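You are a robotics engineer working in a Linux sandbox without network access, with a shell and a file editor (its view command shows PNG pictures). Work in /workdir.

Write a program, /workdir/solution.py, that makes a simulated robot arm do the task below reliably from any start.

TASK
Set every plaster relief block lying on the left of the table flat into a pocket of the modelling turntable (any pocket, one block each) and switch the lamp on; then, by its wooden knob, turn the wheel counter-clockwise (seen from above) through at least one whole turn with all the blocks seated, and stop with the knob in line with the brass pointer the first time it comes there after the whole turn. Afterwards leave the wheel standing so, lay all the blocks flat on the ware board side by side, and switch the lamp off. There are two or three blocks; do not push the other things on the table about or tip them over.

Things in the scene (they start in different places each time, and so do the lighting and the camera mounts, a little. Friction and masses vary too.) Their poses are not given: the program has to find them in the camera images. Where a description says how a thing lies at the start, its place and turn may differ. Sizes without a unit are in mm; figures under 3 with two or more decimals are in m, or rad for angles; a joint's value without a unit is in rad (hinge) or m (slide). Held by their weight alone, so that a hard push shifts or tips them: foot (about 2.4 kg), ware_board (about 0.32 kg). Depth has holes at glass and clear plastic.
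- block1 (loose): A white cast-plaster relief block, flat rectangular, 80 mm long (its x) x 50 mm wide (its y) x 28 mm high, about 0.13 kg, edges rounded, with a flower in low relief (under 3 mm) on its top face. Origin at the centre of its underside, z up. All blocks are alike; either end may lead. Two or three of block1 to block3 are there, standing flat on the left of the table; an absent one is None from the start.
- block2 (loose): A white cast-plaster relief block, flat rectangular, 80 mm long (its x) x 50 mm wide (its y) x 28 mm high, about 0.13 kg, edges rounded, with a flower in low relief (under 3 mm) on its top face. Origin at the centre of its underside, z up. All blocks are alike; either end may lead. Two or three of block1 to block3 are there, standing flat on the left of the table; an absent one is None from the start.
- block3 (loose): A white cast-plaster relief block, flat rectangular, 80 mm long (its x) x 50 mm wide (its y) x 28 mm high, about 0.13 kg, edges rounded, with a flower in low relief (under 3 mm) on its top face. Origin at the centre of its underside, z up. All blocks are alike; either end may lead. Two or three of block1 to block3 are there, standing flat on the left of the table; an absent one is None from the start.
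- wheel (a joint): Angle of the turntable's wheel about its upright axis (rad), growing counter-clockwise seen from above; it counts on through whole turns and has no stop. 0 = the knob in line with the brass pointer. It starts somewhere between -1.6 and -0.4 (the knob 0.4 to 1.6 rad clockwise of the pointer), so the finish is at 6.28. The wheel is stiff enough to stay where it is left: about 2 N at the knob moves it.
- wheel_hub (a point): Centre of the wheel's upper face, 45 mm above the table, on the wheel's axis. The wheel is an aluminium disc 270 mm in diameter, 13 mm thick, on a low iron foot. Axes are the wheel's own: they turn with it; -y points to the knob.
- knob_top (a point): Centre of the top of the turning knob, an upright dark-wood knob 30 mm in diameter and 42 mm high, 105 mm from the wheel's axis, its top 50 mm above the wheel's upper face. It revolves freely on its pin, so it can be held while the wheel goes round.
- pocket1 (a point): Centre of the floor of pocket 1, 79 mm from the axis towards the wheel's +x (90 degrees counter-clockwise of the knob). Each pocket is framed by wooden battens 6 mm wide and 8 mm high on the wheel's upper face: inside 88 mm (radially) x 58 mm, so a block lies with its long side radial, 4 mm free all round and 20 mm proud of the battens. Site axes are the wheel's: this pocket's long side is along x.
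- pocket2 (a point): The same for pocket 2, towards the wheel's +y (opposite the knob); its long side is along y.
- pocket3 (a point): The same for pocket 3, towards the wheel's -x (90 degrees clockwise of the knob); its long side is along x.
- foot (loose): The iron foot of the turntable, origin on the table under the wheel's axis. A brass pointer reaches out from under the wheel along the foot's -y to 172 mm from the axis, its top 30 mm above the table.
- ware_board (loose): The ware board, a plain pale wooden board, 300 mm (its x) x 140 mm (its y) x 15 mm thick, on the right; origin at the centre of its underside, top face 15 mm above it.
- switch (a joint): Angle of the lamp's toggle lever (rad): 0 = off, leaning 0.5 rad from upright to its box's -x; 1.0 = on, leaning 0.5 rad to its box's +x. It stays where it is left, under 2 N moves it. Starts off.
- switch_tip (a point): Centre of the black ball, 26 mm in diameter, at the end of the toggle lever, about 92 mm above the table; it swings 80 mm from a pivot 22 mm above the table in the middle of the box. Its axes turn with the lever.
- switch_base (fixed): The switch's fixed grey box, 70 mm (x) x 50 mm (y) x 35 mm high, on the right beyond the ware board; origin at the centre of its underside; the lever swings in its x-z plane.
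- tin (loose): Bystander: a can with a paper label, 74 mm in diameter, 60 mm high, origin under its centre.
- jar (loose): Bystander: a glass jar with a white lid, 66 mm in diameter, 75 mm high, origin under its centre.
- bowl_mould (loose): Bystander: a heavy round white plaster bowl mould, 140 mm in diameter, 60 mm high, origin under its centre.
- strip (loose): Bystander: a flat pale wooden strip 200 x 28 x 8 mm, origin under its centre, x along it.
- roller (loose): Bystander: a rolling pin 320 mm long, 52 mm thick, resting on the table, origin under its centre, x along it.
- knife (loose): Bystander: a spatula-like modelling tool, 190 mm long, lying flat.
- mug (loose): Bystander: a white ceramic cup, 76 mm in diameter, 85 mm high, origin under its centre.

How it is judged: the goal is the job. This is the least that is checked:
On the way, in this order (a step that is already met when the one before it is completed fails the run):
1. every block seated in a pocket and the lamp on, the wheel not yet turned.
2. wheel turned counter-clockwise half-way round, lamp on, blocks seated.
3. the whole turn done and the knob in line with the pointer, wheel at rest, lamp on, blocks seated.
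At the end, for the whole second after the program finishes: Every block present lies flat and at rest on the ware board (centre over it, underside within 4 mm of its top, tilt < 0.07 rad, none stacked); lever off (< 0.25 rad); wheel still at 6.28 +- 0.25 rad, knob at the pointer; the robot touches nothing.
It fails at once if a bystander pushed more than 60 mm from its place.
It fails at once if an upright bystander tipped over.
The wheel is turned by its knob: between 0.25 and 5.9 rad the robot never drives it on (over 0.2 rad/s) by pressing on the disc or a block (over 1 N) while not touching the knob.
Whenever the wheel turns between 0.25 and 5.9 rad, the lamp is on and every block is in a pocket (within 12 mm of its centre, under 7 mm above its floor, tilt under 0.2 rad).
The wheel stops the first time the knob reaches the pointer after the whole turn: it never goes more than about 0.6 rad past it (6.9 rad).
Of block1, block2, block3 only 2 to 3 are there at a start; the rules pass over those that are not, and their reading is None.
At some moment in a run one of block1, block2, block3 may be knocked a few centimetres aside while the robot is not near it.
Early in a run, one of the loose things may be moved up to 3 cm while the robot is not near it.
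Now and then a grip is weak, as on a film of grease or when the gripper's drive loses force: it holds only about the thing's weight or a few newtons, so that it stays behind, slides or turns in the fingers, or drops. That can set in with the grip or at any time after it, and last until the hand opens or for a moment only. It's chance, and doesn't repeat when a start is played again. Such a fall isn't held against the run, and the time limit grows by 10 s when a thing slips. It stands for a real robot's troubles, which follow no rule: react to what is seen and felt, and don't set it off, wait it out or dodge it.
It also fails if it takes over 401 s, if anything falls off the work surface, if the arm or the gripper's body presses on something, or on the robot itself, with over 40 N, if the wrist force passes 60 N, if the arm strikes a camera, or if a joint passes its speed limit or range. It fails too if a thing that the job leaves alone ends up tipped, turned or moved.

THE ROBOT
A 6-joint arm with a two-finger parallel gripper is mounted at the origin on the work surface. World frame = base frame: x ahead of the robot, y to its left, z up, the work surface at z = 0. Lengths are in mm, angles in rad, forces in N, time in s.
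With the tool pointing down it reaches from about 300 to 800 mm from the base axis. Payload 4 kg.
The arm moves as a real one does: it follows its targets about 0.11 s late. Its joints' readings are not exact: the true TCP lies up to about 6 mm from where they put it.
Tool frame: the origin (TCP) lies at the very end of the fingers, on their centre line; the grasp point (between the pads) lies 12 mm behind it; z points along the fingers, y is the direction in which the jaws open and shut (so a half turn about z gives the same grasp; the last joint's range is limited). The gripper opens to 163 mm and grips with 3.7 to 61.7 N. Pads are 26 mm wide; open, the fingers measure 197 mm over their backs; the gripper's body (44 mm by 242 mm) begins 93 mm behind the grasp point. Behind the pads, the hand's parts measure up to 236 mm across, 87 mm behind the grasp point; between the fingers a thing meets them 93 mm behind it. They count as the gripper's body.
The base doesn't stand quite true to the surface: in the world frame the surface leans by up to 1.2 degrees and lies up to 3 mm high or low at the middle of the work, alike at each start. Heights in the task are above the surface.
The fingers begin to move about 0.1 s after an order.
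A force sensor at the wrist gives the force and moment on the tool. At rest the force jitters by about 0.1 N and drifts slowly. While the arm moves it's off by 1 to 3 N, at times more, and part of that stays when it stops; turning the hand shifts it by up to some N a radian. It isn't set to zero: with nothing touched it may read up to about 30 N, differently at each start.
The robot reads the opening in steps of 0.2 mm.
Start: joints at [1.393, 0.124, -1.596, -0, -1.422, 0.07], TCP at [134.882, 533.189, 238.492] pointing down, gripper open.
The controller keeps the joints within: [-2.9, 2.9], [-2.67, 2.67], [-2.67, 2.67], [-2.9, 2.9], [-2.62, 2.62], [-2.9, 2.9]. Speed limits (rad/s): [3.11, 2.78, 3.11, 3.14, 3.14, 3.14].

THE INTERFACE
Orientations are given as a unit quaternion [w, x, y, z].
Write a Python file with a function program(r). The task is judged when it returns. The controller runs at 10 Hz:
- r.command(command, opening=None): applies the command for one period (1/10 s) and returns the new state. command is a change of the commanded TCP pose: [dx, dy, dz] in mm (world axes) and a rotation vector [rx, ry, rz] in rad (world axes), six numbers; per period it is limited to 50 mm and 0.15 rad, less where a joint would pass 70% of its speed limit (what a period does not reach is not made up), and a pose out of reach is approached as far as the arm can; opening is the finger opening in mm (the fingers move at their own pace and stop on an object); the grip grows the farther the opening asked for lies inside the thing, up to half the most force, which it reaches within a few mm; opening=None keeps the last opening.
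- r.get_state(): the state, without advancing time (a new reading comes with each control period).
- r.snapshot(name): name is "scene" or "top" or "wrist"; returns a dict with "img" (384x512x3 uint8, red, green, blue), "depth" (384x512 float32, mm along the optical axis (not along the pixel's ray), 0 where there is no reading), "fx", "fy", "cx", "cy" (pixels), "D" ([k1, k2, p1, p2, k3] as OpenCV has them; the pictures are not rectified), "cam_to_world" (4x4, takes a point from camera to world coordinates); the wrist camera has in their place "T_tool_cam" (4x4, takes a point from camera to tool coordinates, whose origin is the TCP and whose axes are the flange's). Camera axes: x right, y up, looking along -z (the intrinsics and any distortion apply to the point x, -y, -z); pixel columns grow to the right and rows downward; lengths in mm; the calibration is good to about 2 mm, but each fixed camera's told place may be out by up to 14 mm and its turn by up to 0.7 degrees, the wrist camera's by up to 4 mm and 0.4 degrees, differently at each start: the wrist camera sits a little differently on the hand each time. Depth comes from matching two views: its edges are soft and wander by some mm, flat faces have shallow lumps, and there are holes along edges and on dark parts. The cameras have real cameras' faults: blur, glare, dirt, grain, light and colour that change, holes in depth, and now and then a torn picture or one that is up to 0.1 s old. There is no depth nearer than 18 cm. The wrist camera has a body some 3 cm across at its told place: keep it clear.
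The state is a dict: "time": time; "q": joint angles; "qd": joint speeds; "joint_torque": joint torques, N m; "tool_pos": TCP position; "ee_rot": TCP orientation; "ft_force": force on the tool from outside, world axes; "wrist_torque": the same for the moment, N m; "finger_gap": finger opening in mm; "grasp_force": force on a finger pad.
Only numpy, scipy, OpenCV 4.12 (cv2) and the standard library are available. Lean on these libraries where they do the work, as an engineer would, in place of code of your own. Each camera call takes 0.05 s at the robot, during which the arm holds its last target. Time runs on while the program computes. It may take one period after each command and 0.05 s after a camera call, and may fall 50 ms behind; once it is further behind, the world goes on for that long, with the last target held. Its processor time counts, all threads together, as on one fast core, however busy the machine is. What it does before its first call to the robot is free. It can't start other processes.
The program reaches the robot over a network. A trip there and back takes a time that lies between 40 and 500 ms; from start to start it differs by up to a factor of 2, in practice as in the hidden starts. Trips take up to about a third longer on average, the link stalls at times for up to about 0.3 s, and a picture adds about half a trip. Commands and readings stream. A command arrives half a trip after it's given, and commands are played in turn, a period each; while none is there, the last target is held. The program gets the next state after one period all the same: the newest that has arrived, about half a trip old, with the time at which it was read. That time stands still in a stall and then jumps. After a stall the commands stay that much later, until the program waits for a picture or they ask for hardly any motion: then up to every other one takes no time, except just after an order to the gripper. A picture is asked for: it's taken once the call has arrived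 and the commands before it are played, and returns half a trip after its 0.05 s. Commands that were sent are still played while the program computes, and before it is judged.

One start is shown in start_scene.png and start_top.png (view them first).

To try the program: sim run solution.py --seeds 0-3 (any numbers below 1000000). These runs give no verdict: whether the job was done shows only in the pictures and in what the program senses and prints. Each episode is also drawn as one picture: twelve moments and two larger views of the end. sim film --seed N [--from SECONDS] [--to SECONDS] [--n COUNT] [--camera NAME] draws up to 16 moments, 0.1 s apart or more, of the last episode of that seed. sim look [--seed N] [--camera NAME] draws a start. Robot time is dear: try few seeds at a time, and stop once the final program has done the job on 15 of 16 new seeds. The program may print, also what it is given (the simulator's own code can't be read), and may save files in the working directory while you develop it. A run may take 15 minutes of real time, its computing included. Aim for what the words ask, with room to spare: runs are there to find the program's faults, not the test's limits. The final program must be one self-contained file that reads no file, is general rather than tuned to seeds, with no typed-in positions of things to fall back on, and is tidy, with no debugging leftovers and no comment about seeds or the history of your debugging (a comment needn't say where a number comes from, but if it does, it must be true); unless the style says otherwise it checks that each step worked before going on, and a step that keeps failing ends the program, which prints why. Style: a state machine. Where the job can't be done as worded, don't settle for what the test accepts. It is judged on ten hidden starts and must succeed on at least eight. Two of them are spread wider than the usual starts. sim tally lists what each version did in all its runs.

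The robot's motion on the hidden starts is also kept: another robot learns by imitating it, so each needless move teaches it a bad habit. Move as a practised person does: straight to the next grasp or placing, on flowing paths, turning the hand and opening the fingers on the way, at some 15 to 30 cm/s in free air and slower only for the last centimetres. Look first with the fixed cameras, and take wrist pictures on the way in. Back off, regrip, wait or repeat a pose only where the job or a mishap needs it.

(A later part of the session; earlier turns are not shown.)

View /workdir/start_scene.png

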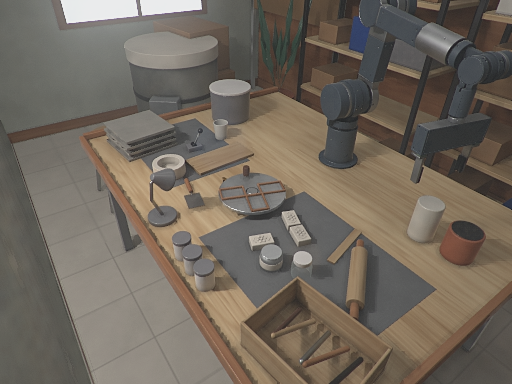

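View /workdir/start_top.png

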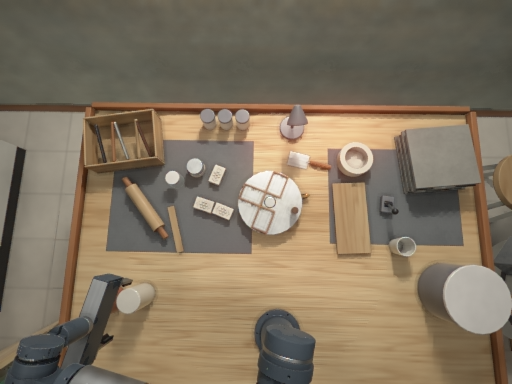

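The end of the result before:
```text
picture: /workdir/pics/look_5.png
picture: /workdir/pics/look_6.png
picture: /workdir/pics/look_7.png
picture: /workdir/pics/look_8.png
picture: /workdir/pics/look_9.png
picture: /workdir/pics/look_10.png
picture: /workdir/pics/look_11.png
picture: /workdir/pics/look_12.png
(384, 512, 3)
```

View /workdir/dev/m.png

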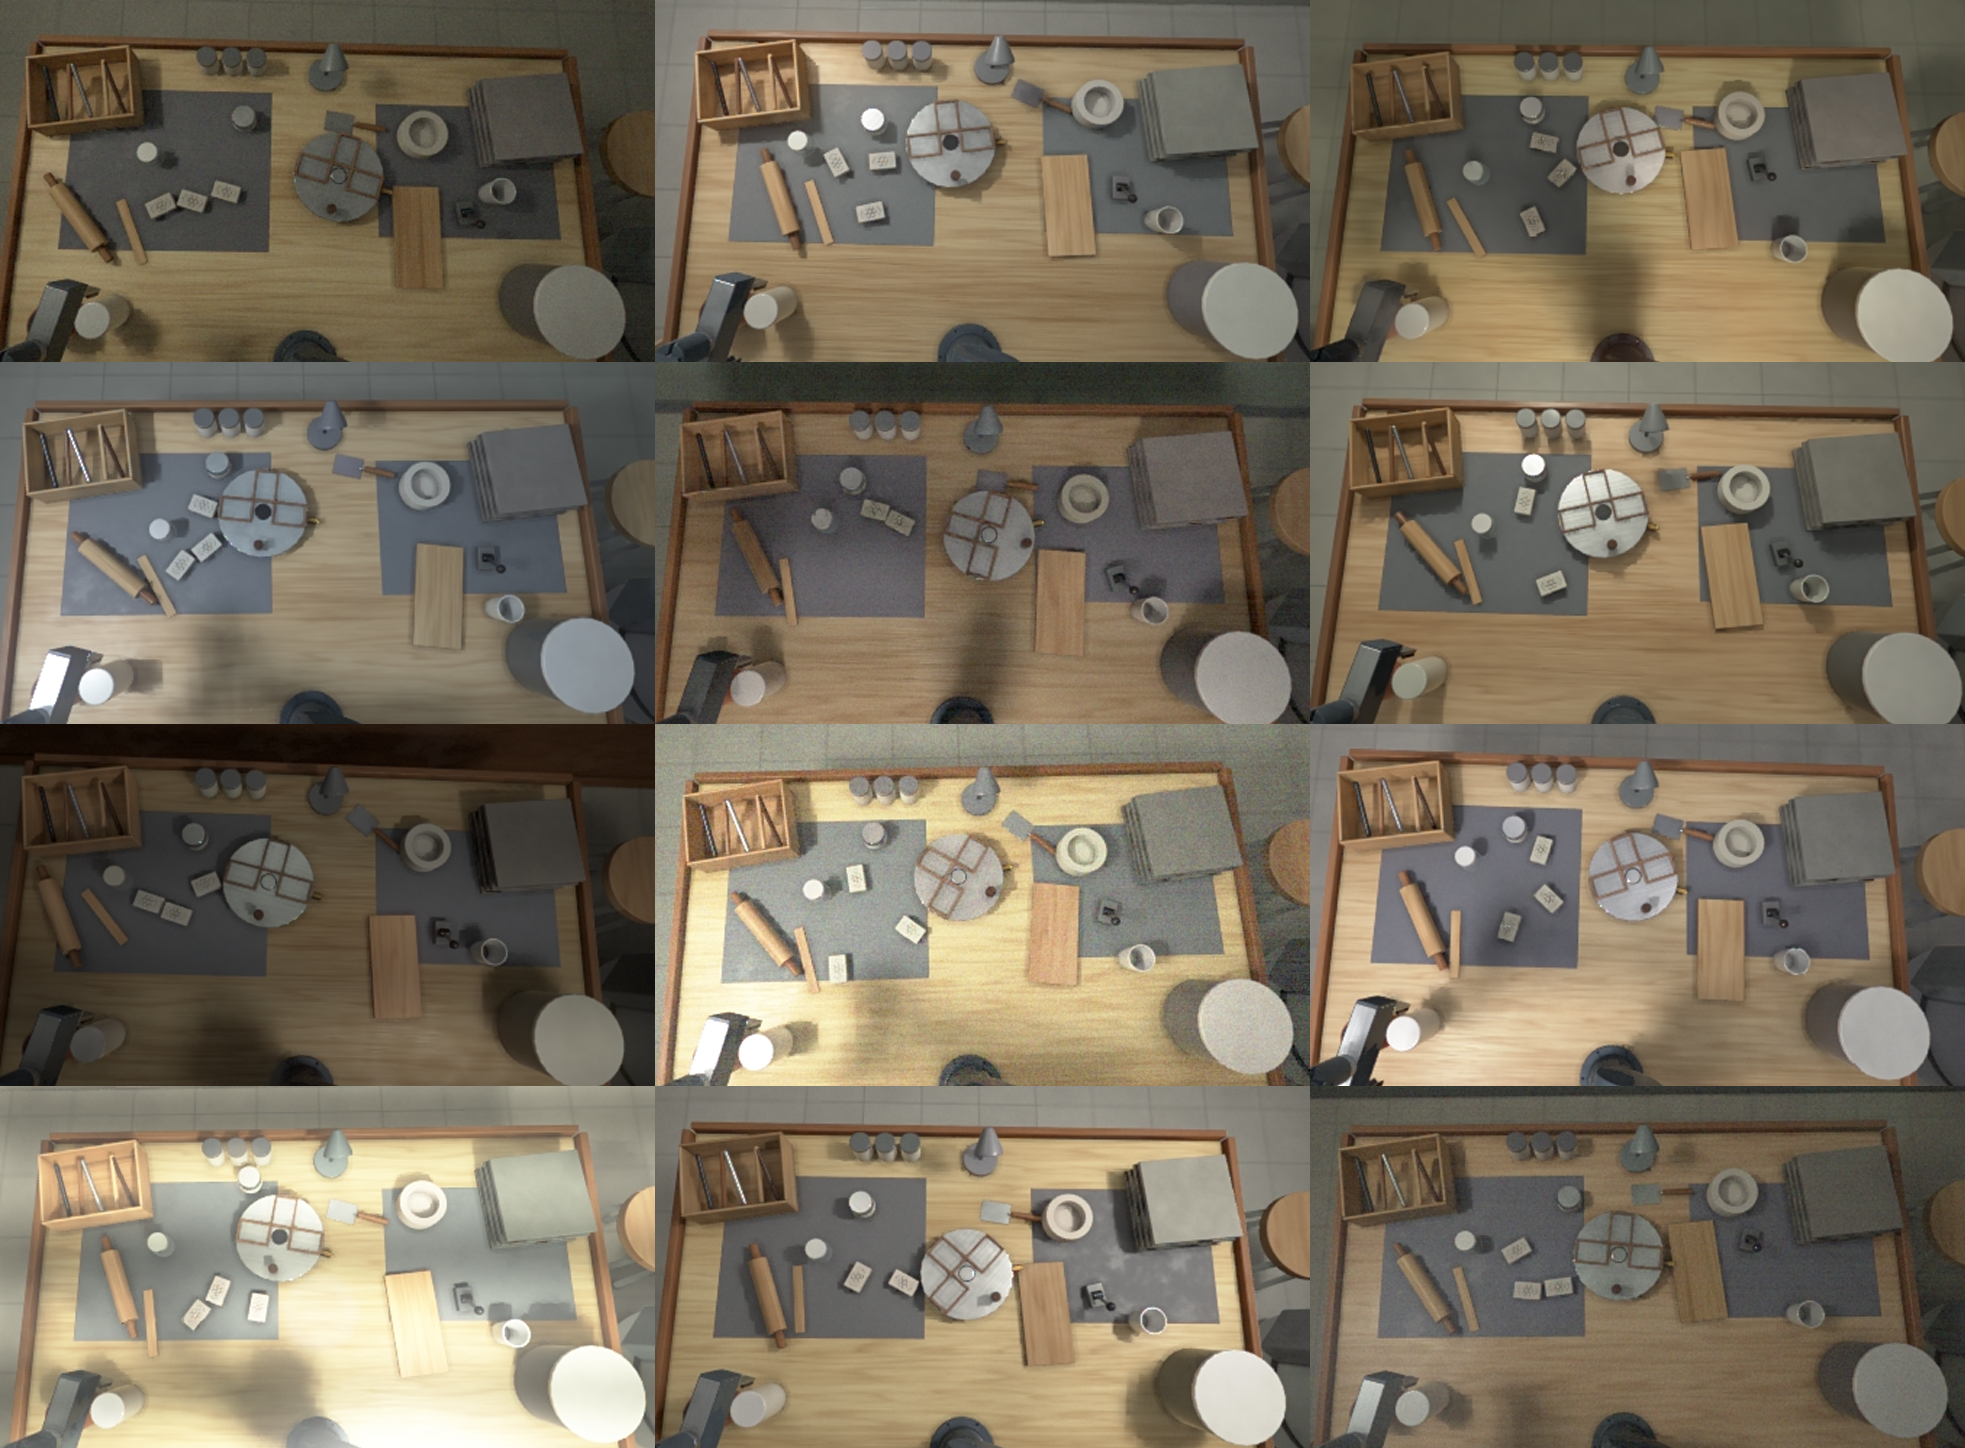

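```bash
cd /workdir; cat > dev/v1.py <<'E'
import pickle,glob,numpy as np,cv2
def cloud(s,T):
    v,u=np.mgrid[:384,:512]; d=s['depth']
    P=np.stack([(u-s['cx'])/s['fx']*d,-(v-s['cy'])/s['fy']*d,-d],-1)
    return P@T[:3,:3].T+T[:3,3]
rows=[]
for f in sorted(glob.glob('data/g*.pkl'))[:2]:
    d=pickle.load(open(f,'rb'))
    row=[]
    for n,sl in(('top',np.s_[100:290,100:440]),('scene',np.s_[100:290,80:420])):
        s=d[n];P=cloud(s,s['cam_to_world']);z=P[...,2]
        c=cv2.applyColorMap(np.clip((z+20)*2,0,255).astype(np.uint8),cv2.COLORMAP_TURBO);c[s['depth']==0]=0
        row.append(cv2.resize(c[sl],None,fx=2.9,fy=2.9,interpolation=0))
    rows.append(np.hstack(row))
    if len(rows)==1:
        rows.append(np.hstack([cv2.resize(d[n]['img'][...,::-1][sl],None,fx=2.9,fy=2.9,interpolation=2) for n,sl in(('top',np.s_[100:290,100:440]),('scene',np.s_[100:290,80:420]))]))
cv2.imwrite('dev/m.png',np.vstack(rows))
E
python3 dev/v1.py
```

View /workdir/dev/m.png

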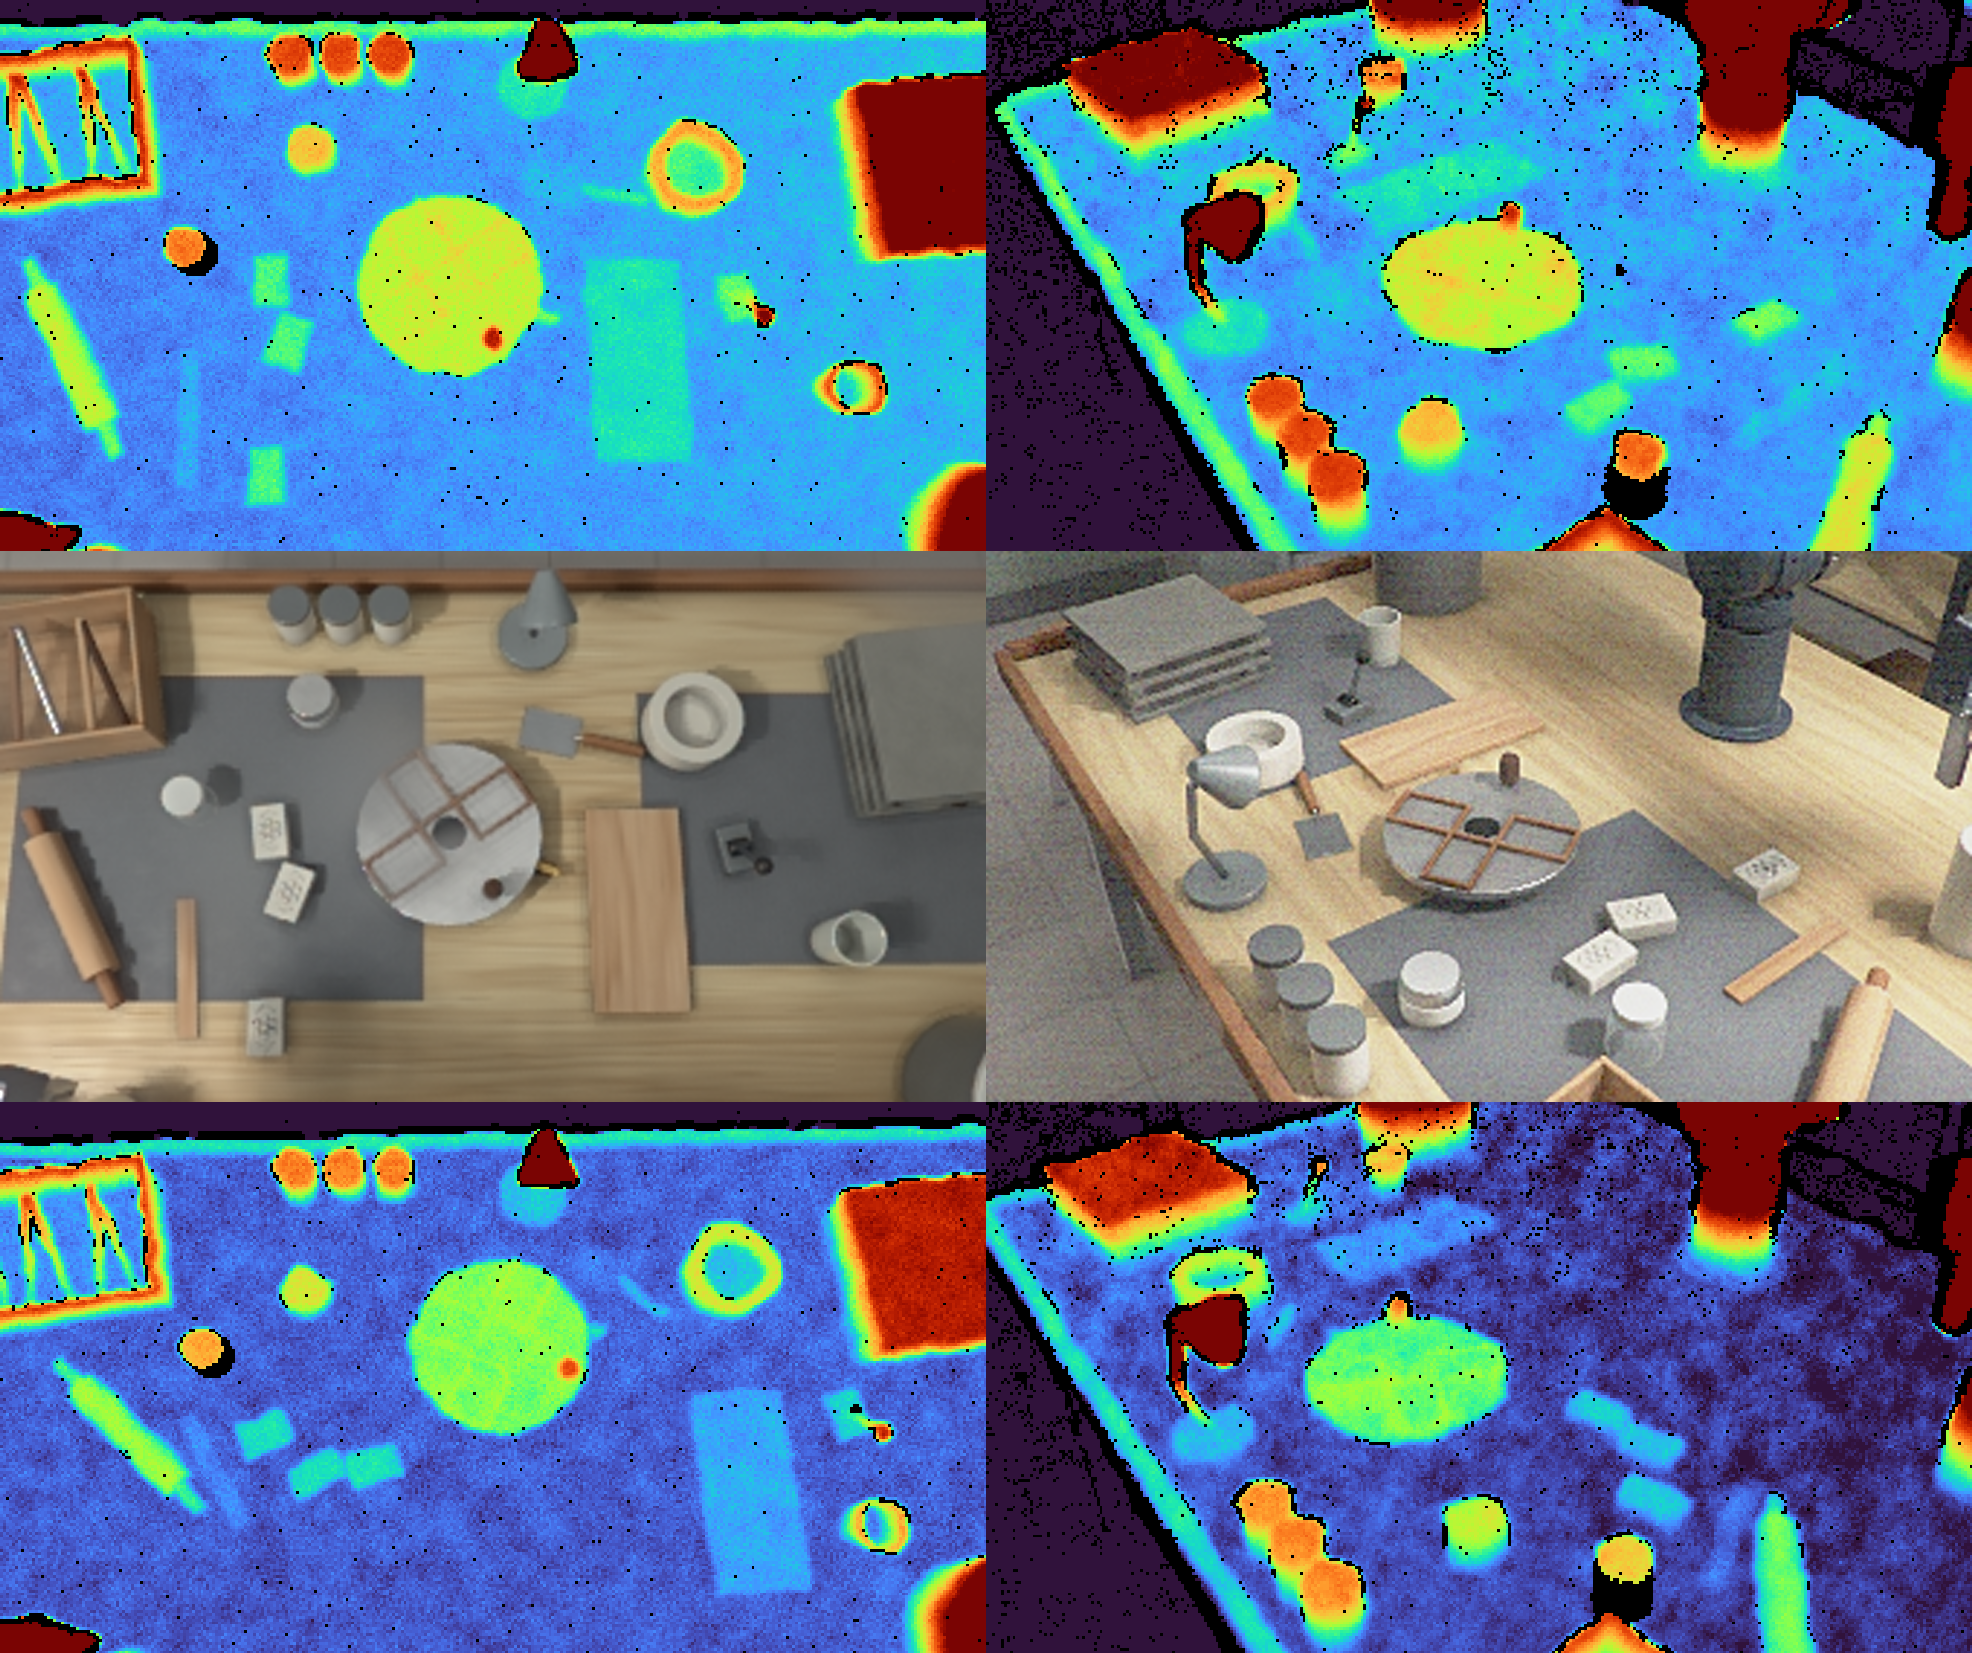

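```bash
cd /workdir; cat > dev/grab.py <<'E'
import pickle, time, numpy as np
def program(r):
    d={'top':r.snapshot('top'),'top2':r.snapshot('top')}
    pickle.dump(d,open('data/g%d.pkl'%int(time.time()*1000),'wb'))
    print(float(d['top']['cam_to_world'][0,3]))
E
sim run dev/grab.py --seeds 6-11 | grep -v peaks; cat > dev/v2.py <<'E'
import pickle,glob,numpy as np,cv2
def cloud(s,T):
    v,u=np.mgrid[:384,:512]; d=s['depth']
    P=np.stack([(u-s['cx'])/s['fx']*d,-(v-s['cy'])/s['fy']*d,-d],-1)
    return P@T[:3,:3].T+T[:3,3]
rows=[]
for f in sorted(glob.glob('data/g*.pkl')):
    s=pickle.load(open(f,'rb'))['top'];P=cloud(s,s['cam_to_world'])[s['depth']>0]
    Q=P[(P[:,0]>150)&(P[:,0]<850)&(abs(P[:,1])<650)]
    A=np.c_[Q[:,:2],np.ones(len(Q))];c=np.array([0,0,np.median(Q[:,2])])
    for t in(20,12,8,5,4,4):
        m=abs(Q[:,2]-A@c)<t;c=np.linalg.lstsq(A[m],Q[m,2],rcond=None)[0]
    print(f,s['cam_to_world'][0,3],np.degrees(c[:2]),c@[550,0,1],(Q[m,2]-A[m]@c).std())
    h=P[:,2]-np.c_[P[:,:2],np.ones(len(P))]@c
    H=np.full((250,400),-50.);i=((1000-P[:,0])/4).astype(int);j=((800-P[:,1])/4).astype(int);m=(i>=0)&(i<250)&(j>=0)&(j<400)
    np.maximum.at(H,(i[m],j[m]),h[m]);H=np.where(H<-40,cv2.dilate(H,np.ones((3,3))),H)
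    im=cv2.applyColorMap(np.clip((H+10)*1.6,0,255).astype(np.uint8),cv2.COLORMAP_TURBO)
    im[::25,::5]=255;im[::5,::25]=255
    rows.append(cv2.resize(im,None,fx=2,fy=2,interpolation=0))
    m=(P[:,0]>700)&(P[:,0]<950)&(abs(P[:,1])<200)&(h>130);print(' lamp',P[m].min(0),P[m].max(0))
cv2.imwrite('dev/m.png',np.vstack([np.hstack(rows[i:i+2]) for i in range(0,8,2)]))
E
python3 dev/v2.py
```

View /workdir/dev/m.png

```text
seed 6: ran (1.81 s)
  printed:
    359.88437552092404
seed 7: ran (2.02 s)
  printed:
    317.0023598192689
seed 8: ran (2.11 s)
  printed:
    358.0526136198064
seed 9: ran (1.88 s)
  printed:
    341.67275432378887
seed 10: ran (1.82 s)
  printed:
    363.6356248960517
seed 11: ran (1.96 s)
  printed:
    328.8110782306542
6 run
data/g17992176728.pkl 349.62158454927 [ 0.18839362 -0.47946564] 5.981067820700203 2.0129041569621533
 lamp [ 812.50425193 -102.32858915  140.04536122] [906.84650094 -26.20348171 212.90948208]
data/g17992176738.pkl 322.13798035106595 [ 0.17388792 -0.05172986] -5.806464915766631 2.043283771485039
 lamp [800.41237094 -85.2768599  128.22045551] [885.44478308  -9.16089626 199.94636337]
data/g1799217908614.pkl 359.88437552092404 [ 0.45174564 -1.10036862] 3.8504350847019513 2.026232955921136
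 lamp [806.03585778 -93.25614613 138.25548083] [904.95036134 -32.20676766 213.58798612]
data/g1799217908833.pkl 358.0526136198064 [ 0.37294563 -0.66831403] 7.039249394698059 2.028244541331373
 lamp [ 809.59682943 -114.33010825  147.78915073] [905.18586065 -33.36384154 215.21355222]
data/g1799217908879.pkl 317.0023598192689 [ 0.88357248 -0.68191514] 3.2637710494118615 2.022794930479588
 lamp [804.49714488 -98.50056404 139.57151488] [891.28339386 -29.49385752 212.1517573 ]
data/g1799217909713.pkl 341.67275432378887 [ 0.46669496 -0.6908728 ] 4.6680131580205035 2.043557241815349
 lamp [ 819.65232782 -100.04332213  150.40970194] [904.72903391 -19.23775491 212.30579381]
data/g1799217915814.pkl 328.8110782306542 [-0.03135529 -0.68649014] 5.025321367841205 2.0363354131620355
 lamp [ 793.90425474 -101.83026267  143.29650259] [890.81776168 -23.64028742 207.9746438 ]
data/g1799217915901.pkl 363.6356248960517 [ 0.21900164 -0.09520574] -1.9322249538650142 2.026735653379542
 lamp [806.1964293  -98.62711683 135.1929689 ] [898.17650426 -29.19386337 204.92801968]
```

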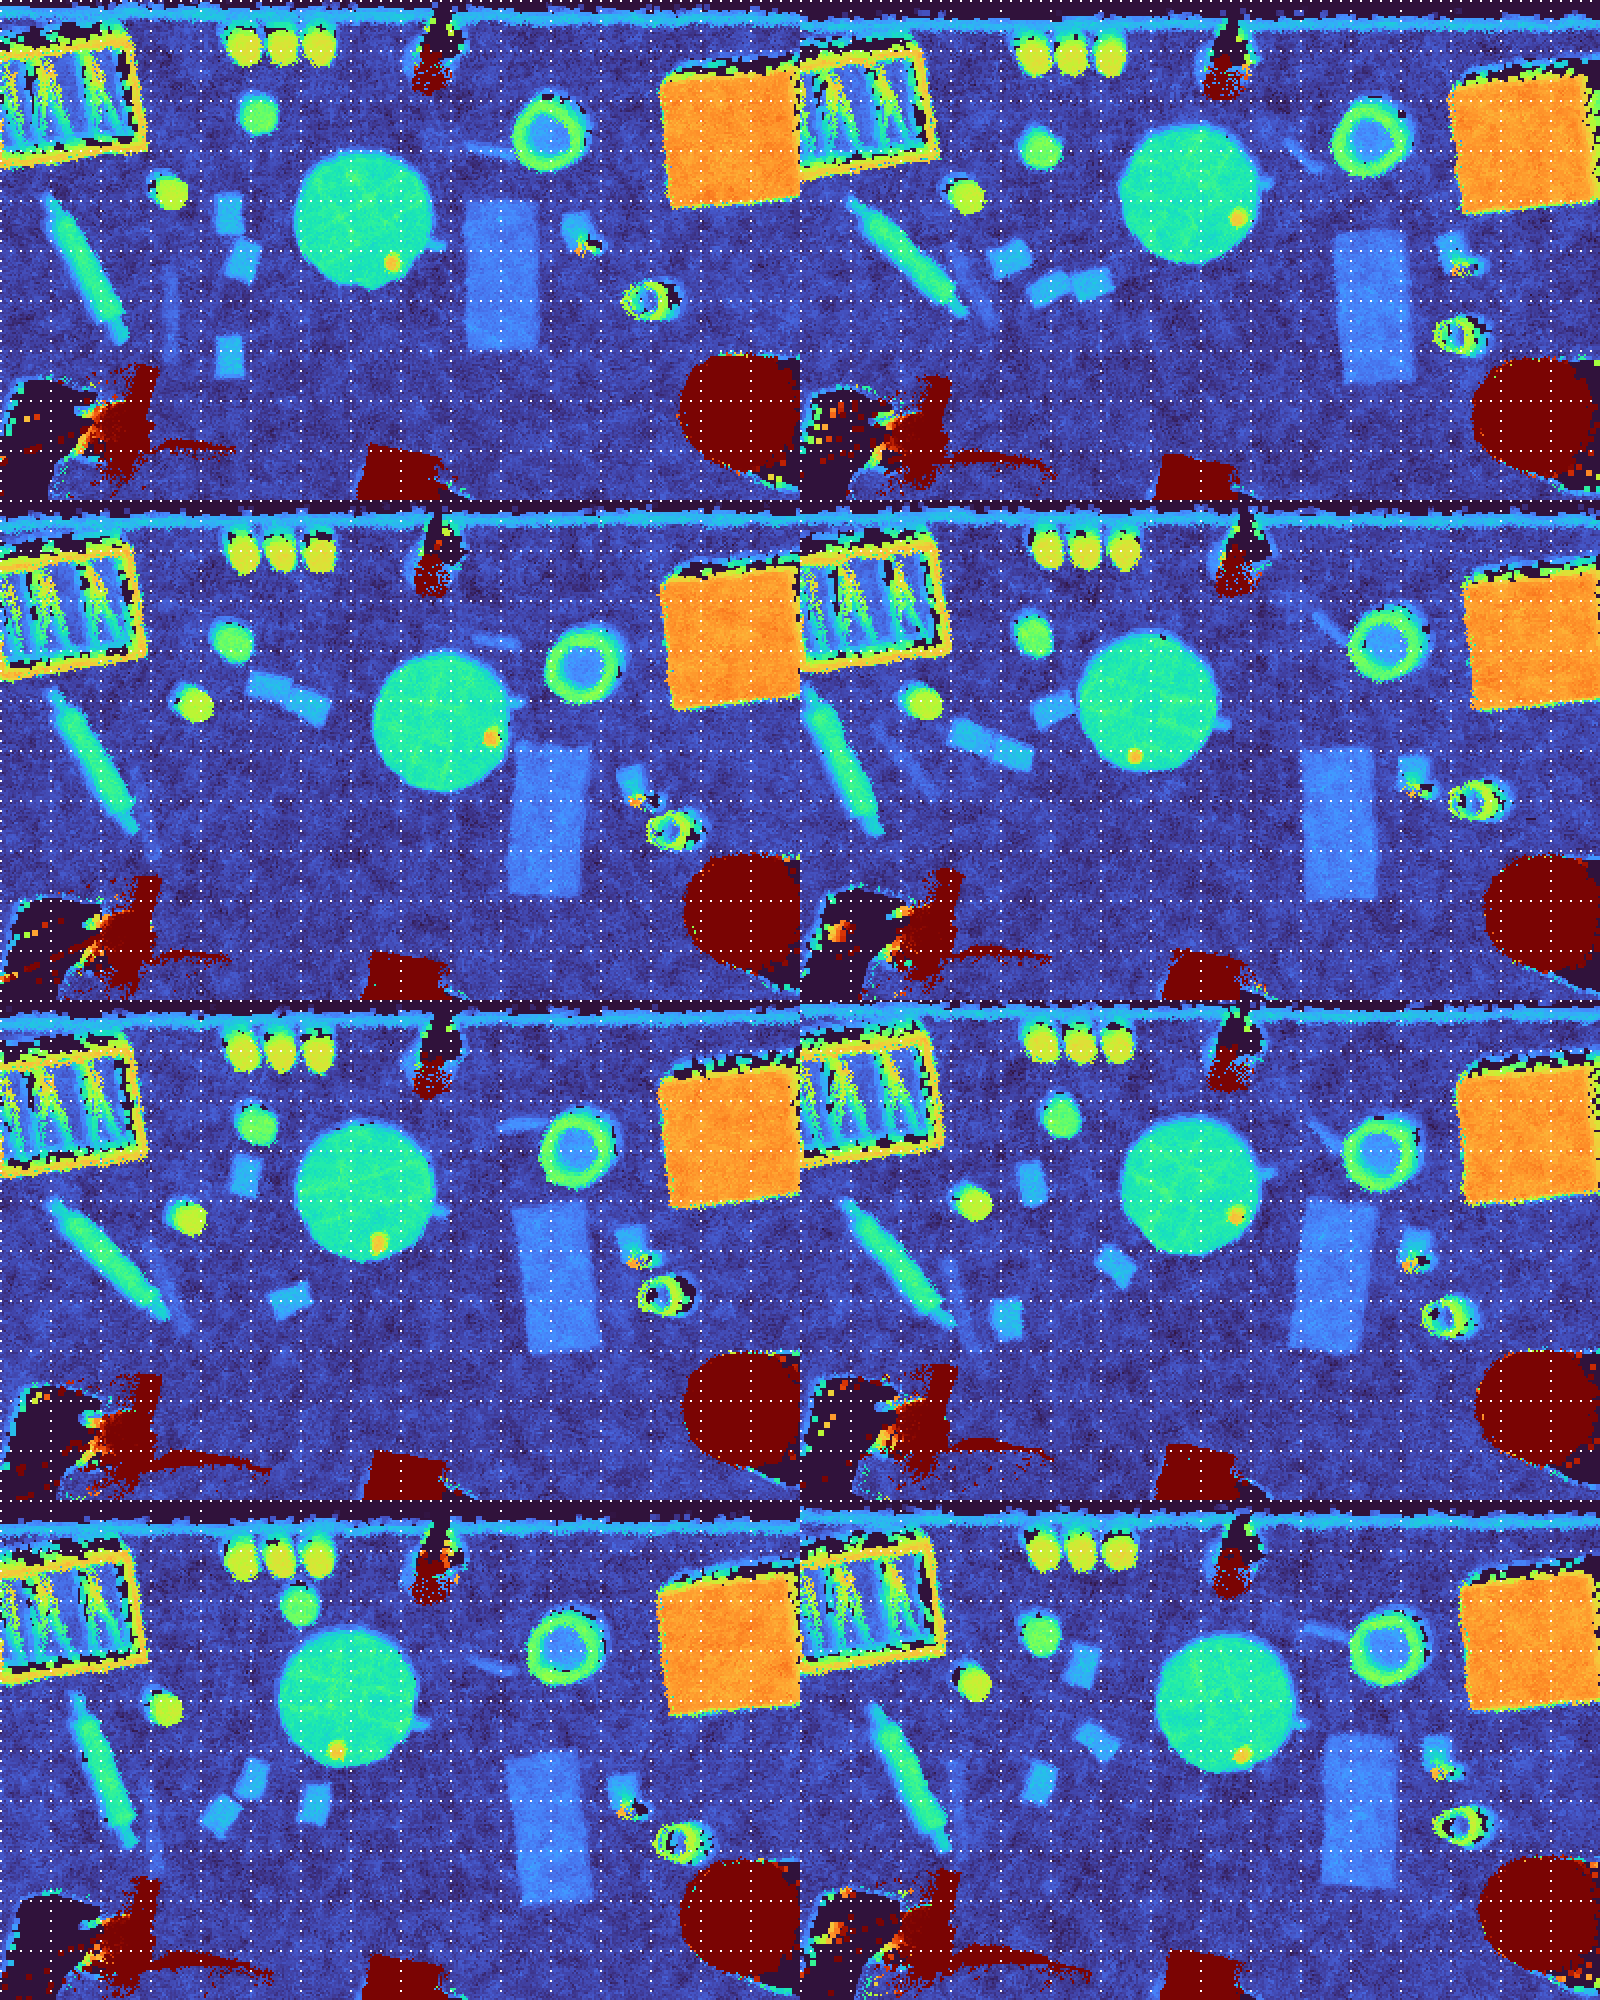

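```bash
cd /workdir; cat > dev/explore.py <<'E'
import pickle, numpy as np
from scipy.spatial.transform import Rotation as R
def program(r):
    s=r.get_state(); log=[]; pics=[]
    q=s['ee_rot']; C={'p':s['tool_pos'].copy(),'R':R.from_quat([*q[1:],q[0]])}
    def step(p,Rn,o=None,tag=''):
        s=r.command([*(p-C['p']),*(Rn*C['R'].inv()).as_rotvec()],o); C['p']=np.array(p,float);C['R']=Rn
        log.append(dict(s,cmd=C['p'].copy(),tag=tag)); return s
    def go(p,yaw,o=None,v=200,tag=''):
        p=np.array(p,float);p0=C['p'].copy();R0=C['R'];R1=R.from_euler('z',yaw)*R.from_euler('x',np.pi);w=(R1*R0.inv()).as_rotvec()
        n=int(max(np.linalg.norm(p-p0)/v*15,np.linalg.norm(w)*13,3))
        for i in range(1,n+1):
            u=i/n;u=u*u*(3-2*u);step(p0+(p-p0)*u,R.from_rotvec(w*u)*R0,o,tag)
    def wait(n,o=None,tag=''):
        for i in range(n): s=step(C['p'],C['R'],o,tag)
    def pic(n='wrist'):
        wait(2);a=r.snapshot(n);a['state']=r.get_state();a['name']=n;pics.append(a)
    pic('top')
    go([286,340,140],0,80);pic()
    go([286,340,80],0,70);pic()
    go([286,340,16],0,70);pic()
    wait(10,40,'close');pic()
    go([286,340,130],0,tag='lift');pic()
    go([610,135,130],0.85);pic()
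    go([610,135,90],0.85);pic()
    go([610,135,130],0.85)
    go([286,340,130],0)
    go([286,340,22],0);wait(4,tag='pre')
    f0=log[-1]['ft_force']
    for i in range(40):
        s=step(C['p']-[0,0,.4],C['R'],tag='touch')
        if s['ft_force'][2]-f0[2]>12:break
    wait(6,tag='touched');wait(6,70,'open')
    go([286,340,170],0)
    go([500,30,170],0,50);pic()
    go([474,16,130],0,50);pic()
    go([450,-200,150],0,50);pic()
    go([520,-360,170],-1.4,44);pic()
    go([505,-362,130],-1.4,44);pic();pic('top')
    pickle.dump((log,pics),open('data/ex.pkl','wb'))
E
sim run dev/explore.py --seeds 0; cat > dev/v3.py <<'E'
import pickle,numpy as np,cv2
np.set_printoptions(precision=2,suppress=True,linewidth=200)
log,pics=pickle.load(open('data/ex.pkl','rb'))
for l in log[:22]+[l for l in log if l['tag']]: print(l['tag'],'%.2f'%l['time'],l['cmd'],l['tool_pos'],l['ft_force'],l['finger_gap'],round(l['grasp_force'],1))
w=[p['img'][...,::-1] for p in pics[1:]][:12]
cv2.imwrite('dev/m.png',np.vstack([np.hstack(w[i:i+4]) for i in range(0,12,4)]))
E
python3 dev/v3.py
```

View /workdir/dev/m.png

```text
seed 0: ran (33.58 s)
  peaks (forces smoothed over 0.04 s; joint_speed as a share of its limit): {'wrist_N': 8.67, 'joint_speed': 0.32}
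seed 0 drawn, picture: /workdir/pics/film_9_0.png
1 run
 0.02 [134.86 533.12 238.2 ] [134.85 533.11 238.19] [  6.74  13.09 -21.9 ] 163.267 0.0
 0.13 [134.86 533.12 238.2 ] [134.85 533.12 238.19] [  6.6   12.99 -21.88] 163.267 0.0
 0.51 [136.07 531.57 237.42] [134.87 533.18 238.44] [  6.59  13.13 -22.04] 163.267 0.0
 0.62 [139.53 527.15 235.17] [134.87 533.18 238.53] [  6.49  13.12 -22.16] 163.267 0.0
 0.71 [144.97 520.2  231.63] [134.92 533.23 239.08] [  5.76  12.99 -21.96] 159.06799999999998 0.0
 0.79 [152.13 511.05 226.98] [136.37 532.35 239.35] [  5.91  13.99 -22.08] 144.98899999999998 0.0
 0.93 [160.75 500.04 221.38] [141.97 524.68 234.87] [  6.16  12.89 -23.  ] 119.30099999999999 0.0
 1.01 [170.56 487.51 215.01] [147.21 517.48 230.93] [  7.3   13.87 -22.4 ] 102.999 0.0
 1.10 [181.29 473.8  208.04] [154.26 508.54 226.49] [  6.72  13.24 -22.17] 85.70899999999999 0.0
 1.20 [192.68 459.24 200.63] [163.25 497.21 220.89] [  7.93  14.66 -22.3 ] 80.76899999999999 0.0
 1.32 [204.47 444.18 192.97] [175.06 482.09 213.28] [  4.77  13.07 -22.55] 80.028 0.0
 1.40 [216.39 428.95 185.23] [184.21 470.39 207.37] [  6.88  15.23 -22.63] 80.028 0.0
 1.52 [228.18 413.88 177.57] [198.43 452.03 198.09] [  6.94  13.53 -21.85] 80.028 0.0
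 1.63 [239.57 399.32 170.17] [208.31 439.35 191.81] [  7.06  13.49 -20.14] 80.028 0.0
 1.72 [250.3  385.61 163.19] [217.6  428.43 186.07] [  7.7   15.21 -21.87] 80.028 0.0
 1.82 [260.11 373.08 156.82] [230.1  411.87 177.54] [  7.12  13.16 -21.84] 80.028 0.0
 1.93 [268.72 362.07 151.22] [241.34 397.25 170.18] [  8.94  13.25 -21.73] 80.028 0.0
 2.00 [275.89 352.92 146.57] [249.37 387.05 165.04] [  7.63  12.28 -21.44] 80.028 0.0
 2.10 [281.33 345.97 143.04] [259.23 374.49 158.66] [  7.03  12.65 -20.65] 80.028 0.0
 2.22 [284.79 341.55 140.79] [269.19 361.69 152.1 ] [  6.02  11.39 -21.37] 80.028 0.0
 2.32 [286. 340. 140.] [276.15 352.72 147.52] [  6.86  13.86 -20.12] 80.028 0.0
 2.38 [286. 340. 140.] [279.86 347.99 145.08] [  6.82  11.39 -22.71] 80.028 0.0
close 4.72 [286. 340.  16.] [286.7  340.98  17.37] [  7.25  12.35 -21.98] 69.901 0.0
close 4.80 [286. 340.  16.] [286.7  340.99  17.37] [  7.31  12.33 -22.09] 69.901 0.0
close 4.91 [286. 340.  16.] [286.53 340.69  17.16] [  7.14  11.22 -21.68] 66.69 0.3
close 5.01 [286. 340.  16.] [286.43 340.41  16.97] [  7.11  13.57 -21.96] 50.388 10.1
close 5.12 [286. 340.  16.] [286.43 340.4   16.97] [  7.2   12.39 -20.95] 49.647 30.5
close 5.22 [286. 340.  16.] [286.44 340.4   16.97] [  7.24  12.35 -20.9 ] 49.647 30.5
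close 5.32 [286. 340.  16.] [286.43 340.39  16.96] [  7.15  12.36 -20.95] 49.647 30.5
close 5.42 [286. 340.  16.] [286.44 340.41  16.97] [  7.24  12.44 -21.02] 49.647 30.5
close 5.52 [286. 340.  16.] [286.44 340.4   16.93] [  6.53  11.91 -16.25] 49.647 30.5
close 5.61 [286. 340.  16.] [286.44 340.39  16.91] [  6.44  11.94 -13.31] 49.647 30.5
lift 6.21 [286.  340.   20.9] [286.43 340.4   16.91] [  6.33  11.88 -13.43] 49.647 30.5
lift 6.32 [286.   340.    33.81] [286.36 340.28  16.78] [  7.39  12.41 -21.46] 49.4 30.9
lift 6.39 [286.   340.    52.07] [286.04 339.82  17.08] [  7.36  12.39 -23.63] 49.4 30.8
lift 6.51 [286. 340.  73.] [283.96 336.86  21.65] [  5.44  11.6  -24.91] 49.4 30.8
lift 6.61 [286.   340.    93.93] [283.29 335.89  35.12] [  6.49  11.65 -24.18] 49.4 30.8
lift 6.72 [286.   340.   112.19] [284.4  337.48  57.31] [  8.85  11.3  -21.99] 49.4 30.8
lift 6.80 [286.  340.  125.1] [284.98 338.28  75.56] [  6.96  11.48 -23.76] 49.4 30.8
lift 6.91 [286. 340. 130.] [285.4  338.85  97.98] [  6.18  12.95 -21.79] 49.4 30.8
pre 15.50 [286. 340.  22.] [285.11 338.99  42.48] [  7.71  11.87 -22.45] 49.4 30.8
pre 15.62 [286. 340.  22.] [284.56 338.22  26.22] [  8.79  12.35 -23.76] 49.4 30.8
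pre 15.73 [286. 340.  22.] [284.85 338.61  21.39] [  8.05  12.58 -23.44] 49.4 30.8
pre 15.82 [286. 340.  22.] [285.23 339.18  21.34] [  7.5   12.48 -23.16] 49.4 30.8
touch 15.92 [286.  340.   21.6] [285.51 339.3   21.5 ] [  7.54  12.37 -23.41] 49.4 30.8
touch 16.02 [286.  340.   21.2] [285.71 339.5   21.82] [  7.2   12.31 -23.17] 49.4 30.8
touch 16.12 [286.  340.   20.8] [285.72 339.71  21.95] [  7.46  12.37 -23.32] 49.4 30.8
touch 16.23 [286.  340.   20.4] [285.88 339.97  21.95] [  7.45  12.31 -23.31] 49.4 30.8
touch 16.31 [286. 340.  20.] [286.03 340.18  21.96] [  7.3   12.07 -23.14] 49.4 30.8
touch 16.40 [286.  340.   19.6] [286.2  340.42  21.96] [  6.95  12.13 -23.07] 49.4 30.8
touch 16.53 [286.  340.   19.2] [286.36 340.63  21.71] [  7.14  12.51 -22.92] 49.4 30.8
touch 16.62 [286.  340.   18.8] [286.29 340.53  21.11] [  7.28  12.2  -23.34] 49.4 30.8
touch 16.69 [286.  340.   18.4] [286.22 340.43  20.52] [  6.92  12.67 -23.16] 49.4 30.8
touch 16.83 [286. 340.  18.] [286.19 340.38  19.71] [  7.38  12.46 -23.27] 49.4 30.8
touch 16.93 [286.  340.   17.6] [286.24 340.44  19.34] [  7.61  12.14 -23.17] 49.4 30.8
touch 17.03 [286.  340.   17.2] [286.3  340.53  19.  ] [  7.27  12.18 -22.88] 49.4 30.8
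touch 17.09 [286.  340.   16.8] [286.33 340.57  18.8 ] [  7.44  12.22 -22.87] 49.4 30.8
touch 17.23 [286.  340.   16.4] [286.41 340.67  18.3 ] [  7.4   12.12 -23.07] 49.4 30.8
touch 17.32 [286. 340.  16.] [286.33 340.56  17.83] [  7.3   12.53 -22.51] 49.4 30.8
touch 17.43 [286.  340.   15.6] [286.21 340.38  17.31] [  7.43  12.43 -22.57] 49.4 30.8
touch 17.52 [286.  340.   15.2] [286.22 340.37  17.03] [  6.57  12.14 -17.71] 49.4 30.9
touch 17.64 [286.  340.   14.8] [286.34 340.37  16.71] [  7.4   11.3  -17.56] 49.4 30.9
touch 17.73 [286.  340.   14.4] [286.33 340.39  16.19] [  7.19  12.09 -17.62] 49.647 30.9
touch 17.83 [286. 340.  14.] [286.33 340.38  15.66] [  7.35  12.85 -17.43] 49.647 30.9
touch 17.93 [286.  340.   13.6] [286.33 340.38  15.24] [  7.34  13.36 -17.28] 49.647 30.9
touch 18.02 [286.  340.   13.2] [286.32 340.38  14.89] [  7.07  13.7  -17.61] 49.647 30.9
touch 18.10 [286.  340.   12.8] [286.31 340.37  14.54] [  7.31  13.93 -17.42] 49.647 30.9
touch 18.24 [286.  340.   12.4] [286.27 340.31  13.96] [  7.42  13.8  -17.67] 49.647 30.9
touch 18.32 [286. 340.  12.] [286.2  340.21  13.6 ] [  7.71  14.1  -17.38] 49.647 30.9
touch 18.38 [286.  340.   11.6] [286.16 340.16  13.34] [  7.73  14.18 -17.15] 49.647 30.9
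touch 18.54 [286.  340.   11.2] [286.09 340.06  12.61] [  7.35  14.04 -17.18] 49.647 30.9
touch 18.61 [286.  340.   10.8] [286.07 340.05  12.37] [  7.44  14.18 -17.41] 49.647 30.9
touch 18.71 [286.  340.   10.4] [286.06 340.02  12.06] [  7.51  14.12 -17.29] 49.647 30.9
touch 18.83 [286. 340.  10.] [286.06 340.02  11.58] [  7.33  14.35 -17.36] 49.647 30.9
touch 18.93 [286.  340.    9.6] [286.06 340.    11.19] [  7.6   13.86 -17.44] 49.647 30.9
touch 19.02 [286.  340.    9.2] [286.05 340.    10.79] [  7.42  13.6  -17.61] 49.89399999999999 30.9
touch 19.13 [286.  340.    8.8] [286.03 339.97  10.35] [  7.44  13.37 -17.44] 49.89399999999999 30.9
touch 19.22 [286.  340.    8.4] [286.01 339.93  10.  ] [  7.35  13.54 -17.34] 49.89399999999999 30.9
touch 19.33 [286. 340.   8.] [285.99 339.91   9.52] [  7.31  13.06 -17.98] 49.89399999999999 30.9
touch 19.43 [286.  340.    7.6] [285.98 339.89   9.11] [  7.36  13.01 -17.6 ] 49.89399999999999 30.9
touch 19.53 [286.  340.    7.2] [285.97 339.87   8.7 ] [  7.32  12.57 -17.74] 49.89399999999999 30.9
touch 19.62 [286.  340.    6.8] [285.96 339.85   8.36] [  7.59  12.57 -17.7 ] 49.89399999999999 30.9
touch 19.72 [286.  340.    6.4] [285.95 339.84   7.96] [  7.27  12.13 -17.51] 49.89399999999999 30.9
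touch 19.83 [286. 340.   6.] [285.94 339.83   7.49] [  7.28  11.68 -17.83] 49.89399999999999 30.9
touched 19.92 [286. 340.   6.] [285.94 339.81   7.15] [  7.43  11.35 -17.65] 49.89399999999999 30.9
touched 20.03 [286. 340.   6.] [285.93 339.81   6.68] [  7.45  11.04 -17.77] 49.89399999999999 30.9
touched 20.10 [286. 340.   6.] [285.93 339.81   6.41] [  7.53  10.75 -17.76] 49.89399999999999 30.9
touched 20.23 [286. 340.   6.] [285.92 339.81   6.16] [  7.22  10.97 -17.67] 49.89399999999999 30.9
touched 20.33 [286. 340.   6.] [285.93 339.8    6.15] [  7.27  10.92 -17.7 ] 49.89399999999999 30.9
touched 20.42 [286. 340.   6.] [285.93 339.8    6.15] [  7.24  10.87 -17.68] 49.89399999999999 30.9
open 20.52 [286. 340.   6.] [285.97 339.87   6.14] [  6.55  11.08 -17.78] 49.89399999999999 30.9
open 20.64 [286. 340.   6.] [285.98 339.88   6.15] [  6.68  11.   -17.79] 49.89399999999999 30.9
open 20.73 [286. 340.   6.] [285.98 339.89   6.15] [  6.54  11.22 -17.85] 49.89399999999999 30.9
open 20.83 [286. 340.   6.] [286.2  340.2    6.13] [  7.28  12.35 -21.7 ] 59.28 0.0
open 20.94 [286. 340.   6.] [286.2  340.21   6.13] [  7.32  12.26 -21.79] 68.913 0.0
open 21.03 [286. 340.   6.] [286.2  340.23   6.14] [  7.36  12.42 -21.78] 69.901 0.0
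```

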